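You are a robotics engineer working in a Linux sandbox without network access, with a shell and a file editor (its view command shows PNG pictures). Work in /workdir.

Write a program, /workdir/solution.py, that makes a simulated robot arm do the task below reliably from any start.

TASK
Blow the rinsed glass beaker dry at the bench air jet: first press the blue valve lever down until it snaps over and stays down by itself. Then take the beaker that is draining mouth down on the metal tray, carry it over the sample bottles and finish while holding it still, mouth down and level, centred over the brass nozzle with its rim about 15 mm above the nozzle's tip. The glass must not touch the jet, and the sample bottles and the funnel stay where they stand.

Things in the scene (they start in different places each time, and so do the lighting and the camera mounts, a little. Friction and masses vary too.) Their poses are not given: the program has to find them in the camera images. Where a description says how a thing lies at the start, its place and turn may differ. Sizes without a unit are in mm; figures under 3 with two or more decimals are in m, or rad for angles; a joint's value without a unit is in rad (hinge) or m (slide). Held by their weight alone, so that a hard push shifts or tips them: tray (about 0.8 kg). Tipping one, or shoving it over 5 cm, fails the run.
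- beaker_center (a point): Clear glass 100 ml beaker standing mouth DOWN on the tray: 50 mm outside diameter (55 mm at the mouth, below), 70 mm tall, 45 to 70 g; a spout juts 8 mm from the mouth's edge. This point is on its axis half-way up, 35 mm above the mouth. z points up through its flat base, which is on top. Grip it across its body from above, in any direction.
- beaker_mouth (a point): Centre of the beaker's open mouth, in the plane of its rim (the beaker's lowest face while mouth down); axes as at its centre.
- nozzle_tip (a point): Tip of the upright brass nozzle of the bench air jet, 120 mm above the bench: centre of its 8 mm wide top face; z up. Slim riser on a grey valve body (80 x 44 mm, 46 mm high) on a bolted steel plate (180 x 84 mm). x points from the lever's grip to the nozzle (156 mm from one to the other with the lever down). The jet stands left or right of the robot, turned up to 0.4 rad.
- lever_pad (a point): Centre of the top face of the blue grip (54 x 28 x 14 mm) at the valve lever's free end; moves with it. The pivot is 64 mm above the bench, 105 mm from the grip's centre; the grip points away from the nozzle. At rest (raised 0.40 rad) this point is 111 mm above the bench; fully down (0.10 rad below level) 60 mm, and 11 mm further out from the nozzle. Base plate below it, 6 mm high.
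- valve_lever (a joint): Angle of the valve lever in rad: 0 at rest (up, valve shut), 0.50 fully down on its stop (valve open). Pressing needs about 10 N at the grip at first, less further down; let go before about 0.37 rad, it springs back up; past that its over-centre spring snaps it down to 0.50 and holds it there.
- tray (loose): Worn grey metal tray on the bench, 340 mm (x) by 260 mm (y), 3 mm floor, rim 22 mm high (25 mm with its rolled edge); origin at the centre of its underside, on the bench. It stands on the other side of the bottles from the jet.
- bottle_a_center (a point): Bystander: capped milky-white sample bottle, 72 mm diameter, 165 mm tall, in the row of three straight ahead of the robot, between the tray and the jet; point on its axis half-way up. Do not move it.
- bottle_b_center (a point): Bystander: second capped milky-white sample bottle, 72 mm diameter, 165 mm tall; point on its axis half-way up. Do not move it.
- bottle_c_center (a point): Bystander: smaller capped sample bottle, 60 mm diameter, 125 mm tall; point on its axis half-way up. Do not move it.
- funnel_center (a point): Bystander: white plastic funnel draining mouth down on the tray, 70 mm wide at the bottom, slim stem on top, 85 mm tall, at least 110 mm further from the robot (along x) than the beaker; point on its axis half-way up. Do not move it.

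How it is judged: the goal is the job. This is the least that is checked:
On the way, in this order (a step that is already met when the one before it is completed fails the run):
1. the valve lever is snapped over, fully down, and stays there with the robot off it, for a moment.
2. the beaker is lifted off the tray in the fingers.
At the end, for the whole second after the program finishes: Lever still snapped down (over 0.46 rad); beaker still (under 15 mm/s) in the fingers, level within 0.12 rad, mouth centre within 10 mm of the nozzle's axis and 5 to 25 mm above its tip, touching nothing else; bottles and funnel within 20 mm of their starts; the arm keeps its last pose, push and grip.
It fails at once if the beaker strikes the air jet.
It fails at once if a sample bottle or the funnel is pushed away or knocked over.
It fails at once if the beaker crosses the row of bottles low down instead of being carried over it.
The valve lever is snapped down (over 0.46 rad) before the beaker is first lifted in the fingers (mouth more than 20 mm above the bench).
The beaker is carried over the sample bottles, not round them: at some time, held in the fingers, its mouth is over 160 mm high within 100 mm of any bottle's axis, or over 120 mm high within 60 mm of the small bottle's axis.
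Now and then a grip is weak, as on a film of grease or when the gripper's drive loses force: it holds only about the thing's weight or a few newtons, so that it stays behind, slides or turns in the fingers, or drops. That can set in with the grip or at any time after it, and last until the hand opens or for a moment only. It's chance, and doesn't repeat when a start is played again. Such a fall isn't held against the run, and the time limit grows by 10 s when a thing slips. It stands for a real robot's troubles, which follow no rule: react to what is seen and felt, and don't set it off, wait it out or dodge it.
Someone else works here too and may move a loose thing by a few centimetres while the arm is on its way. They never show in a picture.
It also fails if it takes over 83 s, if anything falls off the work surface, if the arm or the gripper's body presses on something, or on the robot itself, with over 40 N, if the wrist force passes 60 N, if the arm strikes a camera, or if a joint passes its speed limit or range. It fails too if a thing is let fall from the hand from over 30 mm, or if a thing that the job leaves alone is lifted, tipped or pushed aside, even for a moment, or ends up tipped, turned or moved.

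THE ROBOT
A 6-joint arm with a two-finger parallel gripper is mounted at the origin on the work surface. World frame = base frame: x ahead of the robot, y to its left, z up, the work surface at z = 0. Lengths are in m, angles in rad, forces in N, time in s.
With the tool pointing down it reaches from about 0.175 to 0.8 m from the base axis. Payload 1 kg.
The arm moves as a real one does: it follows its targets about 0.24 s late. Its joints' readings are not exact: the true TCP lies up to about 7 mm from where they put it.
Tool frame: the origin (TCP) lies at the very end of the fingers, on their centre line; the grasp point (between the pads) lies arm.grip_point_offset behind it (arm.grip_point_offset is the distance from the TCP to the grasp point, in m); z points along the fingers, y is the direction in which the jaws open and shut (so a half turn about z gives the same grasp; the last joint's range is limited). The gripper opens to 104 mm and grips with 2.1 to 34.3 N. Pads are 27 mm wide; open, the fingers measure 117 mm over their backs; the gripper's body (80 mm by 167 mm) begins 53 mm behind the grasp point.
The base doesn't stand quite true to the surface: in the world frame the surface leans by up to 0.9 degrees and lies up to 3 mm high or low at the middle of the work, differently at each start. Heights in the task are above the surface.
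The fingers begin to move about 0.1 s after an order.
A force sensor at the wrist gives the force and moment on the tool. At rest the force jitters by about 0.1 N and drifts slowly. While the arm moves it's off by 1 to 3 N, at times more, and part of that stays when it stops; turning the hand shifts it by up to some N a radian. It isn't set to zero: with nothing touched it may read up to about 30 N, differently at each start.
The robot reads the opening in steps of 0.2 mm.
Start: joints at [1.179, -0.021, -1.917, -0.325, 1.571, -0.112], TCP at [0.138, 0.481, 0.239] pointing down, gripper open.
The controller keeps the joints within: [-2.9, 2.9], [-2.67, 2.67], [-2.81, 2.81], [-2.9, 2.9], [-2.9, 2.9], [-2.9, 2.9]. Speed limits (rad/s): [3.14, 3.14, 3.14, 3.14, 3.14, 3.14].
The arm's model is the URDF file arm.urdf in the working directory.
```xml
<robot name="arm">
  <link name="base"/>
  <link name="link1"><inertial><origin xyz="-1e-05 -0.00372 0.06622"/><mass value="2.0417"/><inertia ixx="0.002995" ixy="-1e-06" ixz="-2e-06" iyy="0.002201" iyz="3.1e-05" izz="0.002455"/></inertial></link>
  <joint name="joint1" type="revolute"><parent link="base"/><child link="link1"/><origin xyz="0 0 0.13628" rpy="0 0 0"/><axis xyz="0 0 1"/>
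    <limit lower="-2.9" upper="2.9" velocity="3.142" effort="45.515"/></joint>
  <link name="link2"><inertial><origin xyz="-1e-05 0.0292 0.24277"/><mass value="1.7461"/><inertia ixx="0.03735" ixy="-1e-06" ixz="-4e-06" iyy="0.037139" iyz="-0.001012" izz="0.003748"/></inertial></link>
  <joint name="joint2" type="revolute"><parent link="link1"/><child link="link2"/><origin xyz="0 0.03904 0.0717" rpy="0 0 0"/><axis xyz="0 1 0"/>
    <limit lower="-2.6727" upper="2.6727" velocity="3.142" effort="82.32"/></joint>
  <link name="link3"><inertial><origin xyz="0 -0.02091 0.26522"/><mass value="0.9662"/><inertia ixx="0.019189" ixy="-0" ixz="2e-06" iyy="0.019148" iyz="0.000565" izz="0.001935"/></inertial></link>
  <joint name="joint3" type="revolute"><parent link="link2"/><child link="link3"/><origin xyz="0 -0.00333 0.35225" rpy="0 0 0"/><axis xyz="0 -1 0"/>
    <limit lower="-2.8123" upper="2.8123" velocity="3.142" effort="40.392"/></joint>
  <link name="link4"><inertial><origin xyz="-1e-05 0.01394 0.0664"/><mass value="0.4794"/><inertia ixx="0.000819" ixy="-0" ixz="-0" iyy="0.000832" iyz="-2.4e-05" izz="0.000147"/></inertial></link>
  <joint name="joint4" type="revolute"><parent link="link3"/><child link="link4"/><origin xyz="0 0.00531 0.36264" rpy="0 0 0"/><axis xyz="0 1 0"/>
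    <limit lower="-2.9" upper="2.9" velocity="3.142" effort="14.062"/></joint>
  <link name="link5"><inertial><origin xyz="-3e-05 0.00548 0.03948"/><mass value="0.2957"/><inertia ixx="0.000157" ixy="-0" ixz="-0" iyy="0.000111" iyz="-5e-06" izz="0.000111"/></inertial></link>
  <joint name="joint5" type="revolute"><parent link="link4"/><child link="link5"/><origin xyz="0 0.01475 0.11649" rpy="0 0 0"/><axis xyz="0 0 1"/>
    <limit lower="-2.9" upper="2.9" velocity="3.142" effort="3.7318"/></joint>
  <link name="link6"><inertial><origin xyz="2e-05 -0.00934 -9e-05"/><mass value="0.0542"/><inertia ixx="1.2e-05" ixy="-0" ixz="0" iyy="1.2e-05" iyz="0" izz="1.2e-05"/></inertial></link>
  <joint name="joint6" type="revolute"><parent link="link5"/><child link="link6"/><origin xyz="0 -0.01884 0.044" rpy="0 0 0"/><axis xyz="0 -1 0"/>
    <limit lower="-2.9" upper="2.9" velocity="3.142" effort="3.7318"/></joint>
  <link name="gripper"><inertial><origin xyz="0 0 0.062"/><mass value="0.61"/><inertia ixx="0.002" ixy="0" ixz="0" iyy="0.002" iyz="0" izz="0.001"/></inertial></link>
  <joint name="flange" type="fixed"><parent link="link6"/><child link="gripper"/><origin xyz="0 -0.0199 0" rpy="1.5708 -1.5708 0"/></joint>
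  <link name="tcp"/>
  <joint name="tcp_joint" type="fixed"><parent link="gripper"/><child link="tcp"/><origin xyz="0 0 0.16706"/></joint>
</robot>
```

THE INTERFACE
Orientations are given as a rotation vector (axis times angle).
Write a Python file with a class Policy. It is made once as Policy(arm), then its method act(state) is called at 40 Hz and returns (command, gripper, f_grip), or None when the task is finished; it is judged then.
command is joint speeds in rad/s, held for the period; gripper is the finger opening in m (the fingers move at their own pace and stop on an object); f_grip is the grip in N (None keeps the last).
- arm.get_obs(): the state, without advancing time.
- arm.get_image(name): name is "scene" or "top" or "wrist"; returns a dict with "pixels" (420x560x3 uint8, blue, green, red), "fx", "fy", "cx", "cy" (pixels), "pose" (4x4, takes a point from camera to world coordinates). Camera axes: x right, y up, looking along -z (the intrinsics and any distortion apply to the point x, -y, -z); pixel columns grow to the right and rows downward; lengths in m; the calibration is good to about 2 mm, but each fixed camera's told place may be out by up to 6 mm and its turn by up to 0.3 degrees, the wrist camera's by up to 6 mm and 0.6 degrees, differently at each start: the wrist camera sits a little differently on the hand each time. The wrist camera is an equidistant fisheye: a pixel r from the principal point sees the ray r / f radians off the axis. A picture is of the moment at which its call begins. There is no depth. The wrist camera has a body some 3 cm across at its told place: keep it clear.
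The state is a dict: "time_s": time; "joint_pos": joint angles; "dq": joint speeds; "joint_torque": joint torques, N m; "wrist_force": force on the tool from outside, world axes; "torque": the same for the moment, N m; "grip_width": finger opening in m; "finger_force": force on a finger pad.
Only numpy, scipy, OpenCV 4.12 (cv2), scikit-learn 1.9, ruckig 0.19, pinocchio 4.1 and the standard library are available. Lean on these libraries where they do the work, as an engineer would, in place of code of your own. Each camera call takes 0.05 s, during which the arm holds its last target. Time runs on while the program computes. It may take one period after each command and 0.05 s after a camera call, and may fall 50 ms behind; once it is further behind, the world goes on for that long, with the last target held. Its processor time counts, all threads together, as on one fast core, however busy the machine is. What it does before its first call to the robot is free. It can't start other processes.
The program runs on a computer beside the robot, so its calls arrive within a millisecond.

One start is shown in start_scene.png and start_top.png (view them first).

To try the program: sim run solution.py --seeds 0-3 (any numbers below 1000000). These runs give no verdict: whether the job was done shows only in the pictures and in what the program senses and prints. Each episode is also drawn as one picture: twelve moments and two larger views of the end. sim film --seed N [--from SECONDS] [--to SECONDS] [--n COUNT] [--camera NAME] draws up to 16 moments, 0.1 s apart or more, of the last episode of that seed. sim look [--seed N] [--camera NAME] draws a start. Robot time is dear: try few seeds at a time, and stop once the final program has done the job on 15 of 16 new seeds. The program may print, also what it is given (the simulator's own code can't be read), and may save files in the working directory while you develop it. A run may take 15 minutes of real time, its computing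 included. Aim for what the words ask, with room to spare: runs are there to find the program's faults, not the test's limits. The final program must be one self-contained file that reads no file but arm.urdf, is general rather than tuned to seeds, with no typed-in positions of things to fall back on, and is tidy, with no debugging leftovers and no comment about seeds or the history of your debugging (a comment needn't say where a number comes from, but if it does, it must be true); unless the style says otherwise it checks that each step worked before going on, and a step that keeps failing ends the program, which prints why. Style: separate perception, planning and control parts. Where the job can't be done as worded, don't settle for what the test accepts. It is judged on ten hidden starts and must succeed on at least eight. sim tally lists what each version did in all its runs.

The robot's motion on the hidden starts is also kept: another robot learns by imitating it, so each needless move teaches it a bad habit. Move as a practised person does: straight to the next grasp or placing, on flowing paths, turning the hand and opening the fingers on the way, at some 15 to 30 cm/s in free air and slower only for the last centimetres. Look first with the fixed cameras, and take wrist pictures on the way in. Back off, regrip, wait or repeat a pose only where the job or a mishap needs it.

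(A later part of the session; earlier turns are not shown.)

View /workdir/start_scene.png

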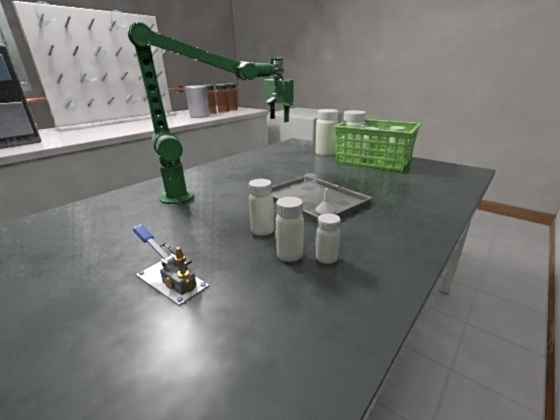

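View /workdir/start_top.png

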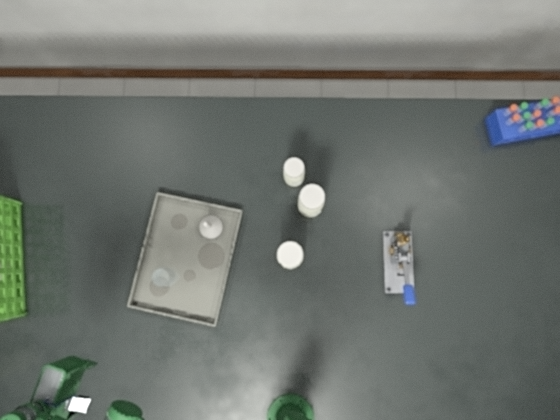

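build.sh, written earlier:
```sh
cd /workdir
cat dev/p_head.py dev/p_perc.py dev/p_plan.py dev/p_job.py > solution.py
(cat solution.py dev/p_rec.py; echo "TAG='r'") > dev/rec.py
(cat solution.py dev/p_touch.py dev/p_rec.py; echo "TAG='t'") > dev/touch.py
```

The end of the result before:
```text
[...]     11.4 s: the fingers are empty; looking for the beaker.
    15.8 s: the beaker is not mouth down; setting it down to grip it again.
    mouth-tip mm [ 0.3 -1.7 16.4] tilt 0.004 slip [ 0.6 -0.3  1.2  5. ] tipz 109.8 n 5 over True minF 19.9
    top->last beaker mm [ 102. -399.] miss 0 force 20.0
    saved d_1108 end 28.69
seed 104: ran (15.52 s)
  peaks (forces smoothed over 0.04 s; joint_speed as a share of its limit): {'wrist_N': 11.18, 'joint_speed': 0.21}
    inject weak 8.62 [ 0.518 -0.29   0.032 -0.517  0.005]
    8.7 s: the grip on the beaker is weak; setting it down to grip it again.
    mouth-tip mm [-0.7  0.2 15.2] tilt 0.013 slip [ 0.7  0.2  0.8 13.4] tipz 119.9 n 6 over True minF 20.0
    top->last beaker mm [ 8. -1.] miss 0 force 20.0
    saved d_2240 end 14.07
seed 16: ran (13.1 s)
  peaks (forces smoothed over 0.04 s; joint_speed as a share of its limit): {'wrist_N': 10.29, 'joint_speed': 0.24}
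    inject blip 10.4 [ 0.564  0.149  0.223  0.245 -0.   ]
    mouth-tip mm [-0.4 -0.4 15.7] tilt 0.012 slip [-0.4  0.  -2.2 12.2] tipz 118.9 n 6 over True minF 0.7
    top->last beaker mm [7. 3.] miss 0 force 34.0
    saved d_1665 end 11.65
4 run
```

```bash
cd /workdir && cat dev/build.sh && cat solution.py
```

```bash
cd /workdir && sim tally; wc -l dev/p_*.py
```

```text
cd /workdir
cat dev/p_head.py dev/p_perc.py dev/p_plan.py dev/p_job.py > solution.py
(cat solution.py dev/p_rec.py; echo "TAG='r'") > dev/rec.py
(cat solution.py dev/p_drop.py dev/p_rec.py; echo "TAG='d'") > dev/drop.py
"""Open the bench air jet's valve, then hold the rinsed beaker mouth down over its nozzle.

Perception turns pictures into poses, planning turns poses into collision-free strokes, control
follows the strokes and reads the senses; Policy strings them together and checks every step.

A pose is (x, y, z, yaw, pitch). The hand frame has its origin at the TCP, x towards the wrist
camera, y along the jaws' travel and z up the fingers. The beaker frame has its origin at the
centre of the mouth and z towards the base.
"""
from collections import deque, namedtuple
from functools import cached_property

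import cv2
import numpy as np
import pinocchio as pin
import ruckig
from scipy.optimize import least_squares

cv2.setNumThreads(1)

DT = 0.025

PAD_HEIGHT = 0.0115                                             # of the grasp point above the TCP
BEAKER_RADIUS, BEAKER_HEIGHT = 0.025, 0.070
TRAY_HALF, TRAY_FLOOR, TRAY_RIM = np.array([0.170, 0.130]), 0.003, 0.025
FUNNEL_RADIUS, FUNNEL_HEIGHT = 0.035, 0.085
BOTTLE_RADIUS, BOTTLE_HEIGHT = 0.036, 0.165
NOZZLE_HEIGHT, NOZZLE_GAP = 0.120, 0.015
LEVER_PIVOT = np.array([-0.0508, 0.0, 0.064 - NOZZLE_HEIGHT])   # from the nozzle tip, jet axes
LEVER_LENGTH, LEVER_RAISED, LEVER_DOWN = 0.105, 0.40, 0.50
LEVER_GRIP_HALF = np.array([0.027, 0.014, 0.007])

Post = namedtuple("Post", "x y radius height")                  # an upright cylinder on the bench


class StepFailed(Exception):
    """A step cannot be completed; the message says why."""


def frame(pose):
    """4x4 transform of a pose."""
    x, y, z, yaw, pitch = pose
    cy, sy, cp, sp = np.cos(yaw), np.sin(yaw), np.cos(pitch), np.sin(pitch)
    return np.array([[cy * cp, -sy, cy * sp, x], [sy * cp, cy, sy * sp, y], [-sp, 0, cp, z], [0, 0, 0, 1]])


def carry(transform, points):
    """Points taken through a 4x4 transform."""
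    return points @ transform[:3, :3].T + transform[:3, 3]


def circle(angles):
    """Horizontal unit vectors at the given angles."""
    return np.stack([np.cos(angles), np.sin(angles), np.zeros_like(angles)], -1)


def square_grid(reach, step):
    """Horizontal offsets covering a square."""
    ticks = np.arange(-reach, reach + step / 2, step)
    return np.stack(np.meshgrid(ticks, ticks, [0.0]), -1).reshape(-1, 3)


# ------------------------------------------------------------------------------------ perception

MIN_SUPPORT = 0.40                  # share of the beaker's edges that must be found to trust a fit


class View:
    """One calibrated picture and the colour features taken from it."""

    LOG = np.log(np.arange(256, dtype=np.float32) + 4)

    def __init__(self, image, pose, fisheye):
        self.pixels, self.pose, self.fisheye = image["pixels"], pose, fisheye
        self.focal = np.array([image["fx"], -image["fy"]])
        self.centre = np.array([image["cx"], image["cy"]])
        self.eye = pose[:3, 3]

    def project(self, points):
        """Pixels of world points; single-precision points stay single."""
        kind = points.dtype
        x, y, z = (self.pose[:3, :3].T.astype(kind) @ (points.reshape(-1, 3) - self.eye.astype(kind)).T)
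        if self.fisheye:
            off_axis = np.sqrt(x * x + y * y) + 1e-9
            scale = np.arctan2(off_axis, -z) / off_axis
        else:
            scale = -1 / z
        (fx, fy), (cx, cy) = self.focal.tolist(), self.centre.tolist()
        return np.stack([cx + fx * scale * x, cy + fy * scale * y], -1).reshape(*points.shape[:-1], 2)

    def shows(self, pixels, margin=5):
        return np.all((pixels > margin) & (pixels < np.array(self.pixels.shape[1::-1]) - margin), -1)

    def ray(self, pixel):
        """World direction seen by a pixel."""
        d = (np.asarray(pixel) - self.centre) / self.focal
        r = np.linalg.norm(d) + 1e-9
        return self.pose[:3, :3] @ (np.r_[d * np.sin(r) / r, -np.cos(r)] if self.fisheye else np.r_[d, -1])

    def at_height(self, pixel, z):
        ray = self.ray(pixel)
        return self.eye + ray * (z - self.eye[2]) / ray[2]

    @staticmethod
    def read(feature, pixels):
        """A feature image's values at an (n, m, 2) array of pixels."""
        return cv2.remap(feature, pixels.astype(np.float32), None, cv2.INTER_LINEAR, borderMode=cv2.BORDER_REPLICATE)

    def sample(self, feature, points):
        return self.read(feature, self.project(points.astype(np.float32)))

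    def mix(self, blue, green, red, blur=0.0):
        """Weighted sum of the log colour channels; weights adding up to zero ignore the shading."""
        mixed = cv2.transform(self.logs, np.array([[blue, green, red]], np.float32))
        return cv2.GaussianBlur(mixed, (0, 0), blur) if blur else mixed

    @cached_property
    def logs(self):
        return cv2.LUT(self.pixels, self.LOG)

    @cached_property
    def brightness(self):
        return self.mix(1 / 3, 1 / 3, 1 / 3)

    @cached_property
    def tint(self):
        """High for the bench, low for the tray and the bottles, lowest for brass."""
        return self.mix(0.5, 0.5, -1, blur=0.8)

    @cached_property
    def glass(self):
        """Rises with each layer of glass, which is cooler than the tray and lighter than the bench."""
        return self.mix(0.54, 0.54, -0.96, blur=0.9)

    @cached_property
    def blue(self):
        return self.mix(1, 0, -1, blur=0.7) > 0.33

    @cached_property
    def robot(self):
        """1 on and next to the robot's green paint."""
        green = self.mix(-0.5, 1, -0.5, blur=0.7) > 0.12
        return cv2.dilate(green.astype(np.uint8), np.ones((5, 5), np.uint8)).astype(np.float32)


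def wrist_mount_shift(view, hand, opening):
    """Hand-frame error of the wrist camera's told place, from where it sees the open fingertips."""
    tips = np.array([[0.012, side * (opening / 2 + 0.0053), 0.0] for side in (1, -1)])
    # Glare adds to all colours alike, so the paint is told by its excess of green, not by a ratio.
    green = cv2.GaussianBlur(view.pixels @ np.array([-0.5, 1, -0.5], np.float32), (0, 0), 0.7)
    seen = []
    for column, row in view.project(carry(hand, tips)).astype(int) - 30:
        window = green[row:row + 60, column:column + 60]
        ground, paint = np.percentile(window, [50, 98])
        if paint - ground < 5:
            raise StepFailed("the wrist camera does not see the fingers")
        _, labels, stats, _ = cv2.connectedComponentsWithStats((window > 0.6 * ground + 0.4 * paint).astype(np.uint8))
        rows, columns = np.nonzero(labels == 1 + stats[1:, cv2.CC_STAT_AREA].argmax())
        end = rows <= rows.min() + 2
        seen.append([column + columns[end].mean(), row + rows[end].mean()])

    def misfit(shift):
        return np.r_[(view.project(carry(hand, tips - shift)) - seen).ravel() / 0.5, shift / 0.004]

    return np.clip(least_squares(misfit, np.zeros(3), x_scale=0.001).x, -0.009, 0.009)


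class Jet:
    """The air jet: nozzle tip and heading, refined by sight and touch."""

    FIRST_CONTACT = 0.007           # the fingertips' edge meets the sloping grip this far above its middle

    def __init__(self, tip, yaw):
        self.first_guess, self.tip, self.yaw = np.array(tip), np.array(tip), yaw
        self.grip_sightings, self.tip_sightings, self.tip_confirmed = [], [], False

    @staticmethod
    def grip_frame(tip, yaw, angle):
        """Frame at the middle of the blue grip, with the lever at the given angle."""
        lever = frame([*tip, yaw, 0]) @ frame([*LEVER_PIVOT, 0, LEVER_RAISED - angle])
        return lever @ frame([-LEVER_LENGTH, 0, 0, 0, 0])

    def pad(self, angle, outward=0.0):
        """A point on the grip's top face."""
        return carry(self.grip_frame(self.tip, self.yaw, angle), np.array([-outward, 0, LEVER_GRIP_HALF[2]]))

    def nozzle_post(self):
        return Post(*self.tip[:2], 0.015, self.tip[2])

    def valve_posts(self):
        """The valve body and the lowered lever."""
        line = self.tip[:2] - np.array([0.0, 0.04, 0.08, 0.12, 0.16])[:, None] * circle(self.yaw)[:2]
        return [Post(*at, 0.028, 0.075) for at in line[:3]] + [Post(*at, 0.015, 0.062) for at in line[3:]]

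    def grip_outline(self, view, angle):
        corners = np.stack(np.meshgrid(*[[-1, 1]] * 3), -1).reshape(-1, 3) * LEVER_GRIP_HALF
        pixels = view.project(carry(self.grip_frame(self.tip, self.yaw, angle), corners))
        mask = np.zeros(view.blue.shape, np.uint8)
        cv2.fillConvexPoly(mask, cv2.convexHull(np.round(pixels * 8).astype(np.int32)), 1, shift=3)
        return mask > 0

    def see_grip(self, view):
        """Centre of the raised grip's blue patch, or None unless it is wholly in sight."""
        expected = self.grip_outline(view, 0.0)
        _, labels, stats, centres = cv2.connectedComponentsWithStats(view.blue.astype(np.uint8))
        touched = labels[expected & view.blue]
        if not len(touched):
            return None
        patch = np.bincount(touched).argmax()
        left, top, width, height, area = stats[patch]
        inside = min(left, top) > 0 and left + width < labels.shape[1] and top + height < labels.shape[0]
        if inside and 0.7 < area / expected.sum() < 1.3 and view.robot[labels == patch].mean() < 0.01:
            return centres[patch]
        return None

    def see_tip(self, view, reach):
        """Pixel of the nozzle's dark bore in its bright brass ring, or None."""
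        if not view.shows(view.project(self.tip), margin=30):
            return None
        red, brass = view.mix(0, 0, 1), view.mix(-1, 0, 1)
        spokes = circle(np.arange(12) * np.pi / 6)

        def ring_score(places):
            places = places[:, None]
            ring = view.sample(red, places + 0.003 * spokes)
            bore = view.sample(red, places + 0.0007 * spokes[::3]).mean(1)
            around = view.sample(red, places + 0.0055 * spokes).mean(1)
            colour = view.sample(brass, places + 0.003 * spokes).min(1)
            level = ring.mean(1)
            contrast = np.minimum(level - ring.std(1) - bore, 2 * (level - around) + 0.1)
            return contrast * np.clip(colour / 0.12, 0, 1)

        places = self.tip + square_grid(reach, 0.0008)
        score = ring_score(places)
        best = places[score.argmax()]
        rival = score[np.linalg.norm(places - best, axis=1) > 0.004].max()
        places = best + square_grid(0.0008, 0.0002)
        score = ring_score(places)
        return view.project(places[score.argmax()]) if score.max() > max(0.05, 1.5 * rival) else None

    def observe_grip(self, view):
        """Refine the jet's place from a wrist picture of the raised lever."""
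        pixel = self.see_grip(view)
        if pixel is None:
            return
        self.grip_sightings.append((view, pixel))

        def misfit(tip):
            grip = self.grip_frame(tip, self.yaw, 0.0)[:3, 3]
            return np.concatenate([(tip - self.first_guess) / [0.010, 0.010, 0.004]]
                                  + [(seen.project(grip) - at) / 2.0 for seen, at in self.grip_sightings])

        self.tip = least_squares(misfit, self.tip, ftol=1e-3).x

    def feel_grip(self, z):
        """Correct the height from where the fingertips first met the raised grip."""
        self.tip = self.tip + [0, 0, np.clip(z - self.FIRST_CONTACT - self.pad(0.0)[2], -0.012, 0.012)]

    def observe_tip(self, view):
        """Sight the tip from above. Sightings count once two of them agree."""
        pixel = self.see_tip(view, 0.008 if self.tip_confirmed else 0.018)
        if pixel is None:
            return
        self.tip_sightings.append(view.at_height(pixel, self.tip[2]))
        agreeing = [tip for tip in self.tip_sightings if np.linalg.norm(tip - self.tip_sightings[-1]) < 0.003]
        if len(agreeing) > max(1, len(self.tip_sightings) / 3):
            self.tip, self.tip_confirmed = np.mean(agreeing[-3:], 0), True

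    def see_lever(self, view):
        """The lever angle, at rest or on its stop, that explains the blue patch; None if neither does."""
        shapes = {angle: self.grip_outline(view, angle) for angle in (0.0, LEVER_DOWN)}
        clear = view.robot == 0
        near = cv2.dilate(np.logical_or(*shapes.values()).astype(np.uint8), np.ones((15, 15), np.uint8)) > 0
        blue = view.blue & near & clear
        overlap = {angle: (shape & blue).sum() / max((shape & clear | blue).sum(), 1) for angle, shape in shapes.items()}
        best = max(overlap, key=overlap.get)
        return best if overlap[best] > 0.5 else None


class Outline:
    """The beaker's visible edges from one viewpoint, in the beaker frame.

    points lie on the edges, along runs with them, and outward crosses them, square to the line of
    sight, towards the side with fewer layers of glass.
    """

    BASE, HEEL, RIM = 0.0227, 0.0665, 0.027     # the flat base's radius, the heel's height, the rim's radius

    def __init__(self, view, beaker, density=1):
        eye = carry(np.linalg.inv(beaker), view.eye)
        towards = np.arctan2(eye[1], eye[0])
        half = np.arccos(min(BEAKER_RADIUS / (np.hypot(eye[0], eye[1]) + 1e-9), 1.0))
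        up = np.array([0.0, 0.0, 1.0])

        def arc(middle, span, count, radius, height, sense=1):
            spokes = circle(middle + np.linspace(-span, span, count * density))
            return radius * spokes + height * up, np.cross(up, spokes), sense * spokes

        sides = circle(towards + np.repeat([-half, half], 5 * density))
        heights = np.tile(np.linspace(0.016, 0.060, 5 * density), 2)[:, None]
        edges = [(BEAKER_RADIUS * sides + heights * up, np.tile(up, (len(sides), 1)), sides),
                 arc(towards, half, 13, self.RIM, 0.0),
                 arc(towards + np.pi, 0.9, 9, self.RIM, 0.0, -np.sign(eye[2])),
                 arc(towards, 1.1, 11, self.BASE, BEAKER_HEIGHT)]
        if eye[2] > BEAKER_HEIGHT:
            edges.append(arc(towards + np.pi, 1.6, 17, BEAKER_RADIUS, self.HEEL))
        self.points, self.along, rough = (np.vstack(part) for part in zip(*edges))
        if eye[2] < 0:
            rough[len(sides):len(sides) + 13 * density] *= -1
        outward = np.cross(self.along, self.points - eye)
        outward *= np.sign(np.sum(outward * rough, 1, keepdims=True))
        self.outward = outward / (np.linalg.norm(outward, axis=1, keepdims=True) + 1e-12)


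def edge_scores(view, feature, points, outward, band):
    """For each row of edge points, how much of it has the feature higher on the inner side (-1 to 1)."""
    step = view.sample(feature, points - band * outward) - view.sample(feature, points + band * outward)
    return np.tanh(step / 0.012).mean(1)


def beaker_scores(view, feature, beaker, offsets, band):
    """Edge scores of the beaker (a 4x4 transform) shifted by each of the offsets."""
    outline = Outline(view, beaker)
    points = carry(beaker, outline.points).astype(np.float32) + offsets[:, None].astype(np.float32)
< truncated lines 329-990 >
....path.to_go
        return np.linalg.norm(to_go[:2]) < 0.005 and abs(to_go[2]) < 0.010 and np.abs(to_go[3:]).max() < 0.05

    def arrived(self, tolerance):
        if max(np.linalg.norm(gap[:3]) for gap in (self.path.goal - self.pose, self.path.to_go)) < tolerance:
            return True
        if self.path.idle > 2.0:
            raise StepFailed("the hand does not reach its goal")
        return False

    def halt(self, back_off=0.0):
        """Give up the course and stay where the hand is, or a little above."""
        self.path = Path(self.pose + upward(back_off))

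    def travel(self, goal):
        self.path.add(*plan_transit(self.path.goal, goal, hand_shape(self.opening), self.posts(), sink_last=0.0))
        while not self.arrived(0.004):
            yield

    # --- the job

    def job(self):
        self.survey()
        yield from self.open_valve()
        for _ in range(GRIP_TRIES):
            try:
                yield from self.take_beaker()
                trouble = "the beaker is not mouth down"
                if not quarter_turns(self.beaker):
                    trouble = yield from self.hold_over_nozzle()
                if trouble is None:
                    return
                print(f"{self.now:.1f} s: {trouble}; setting it down to grip it again.")
                yield from self.set_down()
            except BeakerLost as mishap:
                print(f"{self.now:.1f} s: {mishap}; looking for the beaker.")
                yield from self.find_beaker_again()
            self.head_for_beaker()
        raise StepFailed(f"the beaker was not held after {GRIP_TRIES} tries")

    def survey(self):
        self.first_top, _ = self.picture("top")
        bench = BenchMap(self.first_top)
        self.jet, self.tray = bench.find_jet(), bench.find_tray()
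        self.bottles = bench.find_bottles(self.tray, self.jet)
        wrist, hand = self.picture("wrist")
        self.beaker, self.funnel = find_on_tray(self.first_top, self.tray)
        self.mount_shift = wrist_mount_shift(wrist, hand, self.state["grip_width"])

    def open_valve(self):
        """Press the lever, set off for the beaker, and check on the way up that the lever stays down."""
        for attempt in range(LEVER_TRIES):
            felt_snap = yield from self.press_lever(0.45 + 0.02 * attempt)
            self.head_for_beaker()
            view = None
            while view is None:
                view, _ = yield from self.glance(wanted=self.pose[2] > self.jet.pad(0.0)[2] - 0.005)
            angle = self.jet.see_lever(view)
            if angle == LEVER_DOWN or (angle is None and felt_snap):
                return
            print(f"{self.now:.1f} s: the lever is not down; pressing again.")
            self.path.stop()
        raise StepFailed("the valve lever does not stay down")

    def press_lever(self, angle):
        """Push the lever to the angle with the shut fingers. True if it resisted and then gave way."""
        jet, shape = self.jet, hand_shape(0.0)
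        self.opening = 0.0

        def on_pad(lever_angle, yaw):
            return np.r_[jet.pad(lever_angle, outward=0.004), yaw, 0]

        yaw = choose_yaw(lambda yaw: on_pad(LEVER_DOWN, yaw), bearing(jet.pad(0.0)), shape, self.posts())
        self.path.add(*plan_transit(self.path.goal, on_pad(0.0, yaw) + upward(0.025), shape, self.posts()))
        while not self.nearly_there():
            view, _ = yield from self.glance(wanted=self.range_to(jet.pad(0.0)) < 0.17)
            if view:
                jet.observe_grip(view)
                self.steer(on_pad(0.0, yaw) + upward(0.025))
        self.touch.tare()
        self.path.add(Stroke(on_pad(angle, yaw) - self.path.goal, 0.07))
        hardest, touched = 0.0, False
        while not self.arrived(0.003):
            yield
            if not touched and (self.state["finger_force"] > 0.5 or self.touch.push > 6):
                touched = True
                if abs(self.pose[2] - jet.pad(0.0)[2]) < 0.02:
                    jet.feel_grip(self.pose[2])
                    self.steer(on_pad(angle, yaw))
            hardest = max(hardest, self.touch.push)
            if self.touch.push > 22:
                self.halt(0.002)
                return False
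        return hardest > 5 and self.touch.push < hardest / 2

    def above_beaker(self):
        """The gripping pose, raised until the fingertips are clear of the glass."""
        return grip_pose(self.beaker, self.attitude) + upward(BEAKER_HEIGHT - GRIP_DEPTH + 0.03)

    def head_for_beaker(self):
        """Lay a course to just above the beaker, unless the open fingers are round it already."""
        start = self.path.goal
        if not quarter_turns(self.beaker) and self.range_to(self.beaker) < 0.008 and abs(start[4]) < 0.4:
            return
        self.attitude = choose_attitude(self.beaker, self.posts(valve=True), self.kinematics, self.servo.wanted)
        self.path.add(*plan_transit(start, self.above_beaker(), hand_shape(GRIP_OPENING), self.posts(),
                                    rise_first=max(0.10 - start[2], 0)))

    def track_beaker(self, view, reach):
        """Update the resting beaker's pose. Returns how far it has shifted, or None if it is not seen."""
        seen = see_beaker(view, [self.beaker], reach, self.on_tray(self.beaker))
        if seen is None:
            return None
        shift = np.linalg.norm((seen - self.beaker)[:2])
        self.beaker = seen
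        return shift

    def take_beaker(self):
        """Finish the course to the beaker, watching it all the way, and grip it."""
        for _ in range(GRIP_TRIES):
            yield from self.approach_beaker()
            if (yield from self.reach_round_beaker()):
                yield from self.close_on_beaker()
                return
            print(f"{self.now:.1f} s: the beaker is not where it was; coming in again.")
            self.path.add(Stroke(upward(self.above_beaker()[2] - self.path.goal[2]), RISE_SPEED))
            while not self.arrived(0.01):
                yield
            self.steer(self.above_beaker())
        raise StepFailed("the fingers do not get round the beaker")

    def approach_beaker(self):
        misses, shift = 0, None
        while shift is None or not self.nearly_there():
            if self.range_to(self.beaker) < 0.25:
                self.opening = GRIP_OPENING
            view, _ = yield from self.glance(wanted=self.range_to(self.beaker) < 0.15)
            if view is None:
                continue
            shift = self.track_beaker(view, 0.075 if misses else 0.045)
            misses = misses + 1 if shift is None else 0
            if misses > 3 and self.nearly_there():
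                raise BeakerLost("the beaker is not in sight")
            if shift is not None and self.path.goal[2] > self.above_beaker()[2] - 0.035:
                if shift > 0.02:
                    self.attitude = choose_attitude(self.beaker, self.posts(valve=True), self.kinematics, self.servo.wanted)
                self.steer(self.above_beaker())

    def reach_round_beaker(self):
        """Lower the open fingers round the beaker. False if it moves or the fingers land on it."""
        self.touch.tare()
        self.path.add(Stroke(grip_pose(self.beaker, self.attitude) - self.path.goal, 0.08))
        while not self.arrived(0.004):
            view, _ = yield from self.glance(wanted=self.pose[2] > self.path.goal[2] + 0.012)
            if self.touch.push > 8:
                deep_enough = self.pose[2] < self.path.goal[2] + 0.012
                self.halt(0.002)
                return deep_enough
            shift = self.track_beaker(view, 0.036) if view else None
            if shift is not None and shift > 0.012:
                self.halt()
                return False
            if shift is not None:
                self.steer(grip_pose(self.beaker, self.attitude), slack=0.002)
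        return True

    def close_on_beaker(self):
        self.opening, self.force = 0.0, GRIP_FORCE
        until, width = self.now + 1.0, np.inf
        while self.now < until and (self.state["finger_force"] < 1 or width - self.state["grip_width"] > 0.0003):
            width = self.state["grip_width"]
            yield
        if not 0.044 < self.state["grip_width"] < 0.058:
            raise BeakerLost("the fingers did not close on the beaker")
        beaker = np.linalg.inv(self.hand) @ frame(self.beaker)
        self.held = Held(frame([beaker[0, 3], 0, beaker[2, 3], 0, np.arctan2(beaker[0, 2], beaker[2, 2])]))

    def carry_to(self, goal, rise_first):
        """Lay a course for the held beaker; it goes over the bottles if it changes sides or has yet to."""
        start = self.path.goal
        over_bottles = start[1] * goal[1] < 0 or (goal[1] * self.jet.tip[1] > 0 and not self.carried_over)
        self.path.add(*plan_carry(start, goal, self.held, self.posts(valve=True), self.bottles, over_bottles, rise_first))

    def watch_grip(self, look=True):
        """One period with the beaker in the hand. Returns the picture, if one was taken."""
        view, hand = yield from self.glance(wanted=look)
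        if self.state["grip_width"] < 0.040:
            raise BeakerLost("the fingers are empty")
        if self.state["finger_force"] < GRIP_FORCE / 2 or self.held.slide > 0.005:
            self.force = FULL_FORCE
        mouth = (self.hand @ self.held.transform)[:3, 3]
        nearest = min(np.hypot(mouth[0] - bottle.x, mouth[1] - bottle.y) for bottle in self.bottles)
        self.carried_over |= mouth[2] > BOTTLE_HEIGHT + 0.01 and nearest < 0.085
        if view and look:
            self.held.observe(view, hand)
        return view

    def grip_trouble(self):
        """Why the beaker should be put down: just after the lift any doubt will do, later only a long slip."""
        just_lifted = self.range_to(self.beaker) < min(0.12, self.range_to(self.jet.tip))
        if just_lifted and self.state["finger_force"] < WEAK_FORCE:
            return "the grip on the beaker is weak"
        if self.held.slide > (0.005 if just_lifted else 0.024):
            return "the beaker slides in the fingers"
        if abs(self.held.slip[3]) > (0.12 if just_lifted else 0.30):
            return "the beaker turns in the fingers"
        if self.held.misses > 6:
            return "the beaker cannot be made out in the fingers"
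        return None

    def hold_over_nozzle(self):
        """Carry the beaker over the bottles and bring it to rest over the nozzle; else return the trouble."""
        jet, start, shape = self.jet, self.path.goal, hand_shape(2 * BEAKER_RADIUS, self.held)

        def over_tip(gap, yaw):
            return holding_pose(np.r_[jet.tip + [0, 0, gap], yaw, 0], self.held)

        yaw = choose_yaw(lambda yaw: over_tip(NOZZLE_GAP, yaw), start[3] + bearing(jet.tip) - bearing(start),
                         shape, self.bottles)
        gap = NOZZLE_GAP + 0.025
        self.carry_to(over_tip(gap, yaw), rise_first=0.04)

        until = self.now + 15
        while self.now < until:
            view = yield from self.watch_grip()
            trouble = self.grip_trouble()
            if trouble:
                return trouble
            if view and self.range_to(jet.tip) < 0.12:
                jet.observe_tip(view)
                self.steer(over_tip(gap, yaw), slack=0.0015)
                if gap == NOZZLE_GAP and self.held.steady and self.arrived(0.002):
                    if not jet.tip_confirmed:
                        print("The nozzle's tip was not sighted; its place is taken from the lever's.")
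                    return None
            if gap > NOZZLE_GAP and self.nearly_there():
                gap = NOZZLE_GAP
                self.path.add(Stroke(over_tip(gap, yaw) - self.path.goal, 0.06))
        raise StepFailed("the beaker cannot be lined up with the nozzle")

    # --- mishaps

    def on_tray(self, point):
        return np.all(np.abs(carry(np.linalg.inv(frame(self.tray)), np.r_[point[:2], 0])[:2]) < TRAY_HALF)

    def set_down(self):
        """Put the beaker back where it stood, and let go.

        Past the bottles it goes on the open bench instead; so does a fallen one, a quarter turn nearer
        to mouth down if the hand leans.
        """
        if self.range_to(self.beaker) < 0.01:
            self.halt()
        self.path.stop()
        start, fallen = self.path.goal, quarter_turns(self.beaker)
        self.beaker[3] = self.attitude[0]
        if fallen or start[1] * self.beaker[1] < 0:
            self.beaker = choose_resting_pose(start, fallen - (self.attitude[1] > 0), self.jet, self.held,
                                              self.posts(valve=True), self.kinematics, self.servo.wanted)
            self.attitude = self.beaker[3], 0.0
        goal = holding_pose(self.beaker, self.held)
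        if fallen or np.linalg.norm((goal - start)[:2]) > 0.015:
            off_nozzle = 0.03 if self.range_to(self.jet.tip) < 0.06 else 0.0
            self.carry_to(goal + upward(0.012), rise_first=0.23 - start[2] if fallen else off_nozzle)
        else:
            self.path.add(Stroke(goal + upward(min(start[2] - goal[2], 0.012)) - start, RISE_SPEED))
        while not self.arrived(0.006):
            yield from self.watch_grip(look=not fallen)
        self.touch.tare()
        self.path.add(Stroke(holding_pose(self.beaker, self.held) - self.path.goal, 0.025))
        while not self.arrived(0.0015):
            yield from self.watch_grip(look=False)
            if self.touch.push > 5:
                self.halt()
                break
        self.opening = GRIP_OPENING
        yield from self.wait(0.3)

    def find_beaker_again(self):
        """Look under the hand; failing that, draw the arm out of the top camera's way and look from there."""
        self.path.stop()
        self.opening, lost_at = GRIP_OPENING, self.pose
        if lost_at[2] < 0.16:
            self.halt(0.005)
            self.path.add(Stroke(upward(max(0.13 - lost_at[2], 0)), RISE_SPEED))
            while not self.arrived(0.006):
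                yield
            if self.look_for_beaker(self.pose[:2], 0.054):
                return
        yield from self.travel(np.r_[0.22 * circle(bearing(lost_at))[:2], 0.23, bearing(lost_at), 0])
        for spot in find_fallen(self.first_top, self.picture("top")[0], lost_at[:2]):
            yield from self.travel(np.r_[spot, 0.20, bearing(spot), 0])
            if self.look_for_beaker(spot, 0.024):
                return
        raise StepFailed("the beaker cannot be found")

    def look_for_beaker(self, spot, reach):
        """Find the beaker near a spot, however it rests. True if it is there."""
        floor = TRAY_FLOOR * self.on_tray(spot)
        seen = see_beaker(self.picture("wrist")[0], resting_poses(spot, floor), reach, self.on_tray(spot))
        if seen is not None:
            self.beaker = seen
        return seen is not None
```

```text
version 1, dev/probe0.py: 14 runs, on seeds 0-13; peak wrist force 0 N, highest fall 0 mm, largest shift of a thing to be left alone 0 mm
version 2, dev/probe1.py: 2 runs, on seeds 0-1; peak wrist force 12 N, highest fall 0 mm, largest shift of a thing to be left alone 0 mm
version 3, dev/touch.py: 2 runs, on seeds 2-3; peak wrist force 14 N, highest fall 0 mm, largest shift of a thing to be left alone 0 mm
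version 4, dev/rec.py: 8 runs, on seeds 4-11; peak wrist force 11 N, highest fall 0 mm, largest shift of a thing to be left alone 0 mm
version 5, dev/rec.py: 6 runs, on seeds 12-17; peak wrist force 0 N, highest fall 0 mm, largest shift of a thing to be left alone 0 mm
version 6, dev/rec.py: 6 runs, on seeds 12-17; peak wrist force 64 N, highest fall 0 mm, largest shift of a thing to be left alone 0 mm
version 7, dev/tmp.py: 1 runs, on seeds 15; peak wrist force 11 N, highest fall 0 mm, largest shift of a thing to be left alone 0 mm
version 8, dev/tmp.py: 4 runs, on seeds 12-13,15,17; peak wrist force 11 N, highest fall 117 mm, largest shift of a thing to be left alone 4 mm
version 9, dev/tmp.py: 4 runs, on seeds 12-13,15,17; peak wrist force 21 N, highest fall 88 mm, largest shift of a thing to be left alone 36 mm
version 10, dev/rec.py: 6 runs, on seeds 103,116,118,128,151,156; peak wrist force 12 N, highest fall 0 mm, largest shift of a thing to be left alone 0 mm
version 11, dev/tmp.py: 2 runs, on seeds 104,110; peak wrist force 12 N, highest fall 0 mm, largest shift of a thing to be left alone 0 mm
version 12, dev/tmp.py: 4 runs, on seeds 12,15-16,104; peak wrist force 14 N, highest fall 62 mm, largest shift of a thing to be left alone 0 mm
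The program as it stands hasn't run.
   17 dev/p_drop.py
   62 dev/p_head.py
  396 dev/p_job.py
  505 dev/p_perc.py
  325 dev/p_plan.py
   26 dev/p_rec.py
   35 dev/p_touch.py
 1366 total
```

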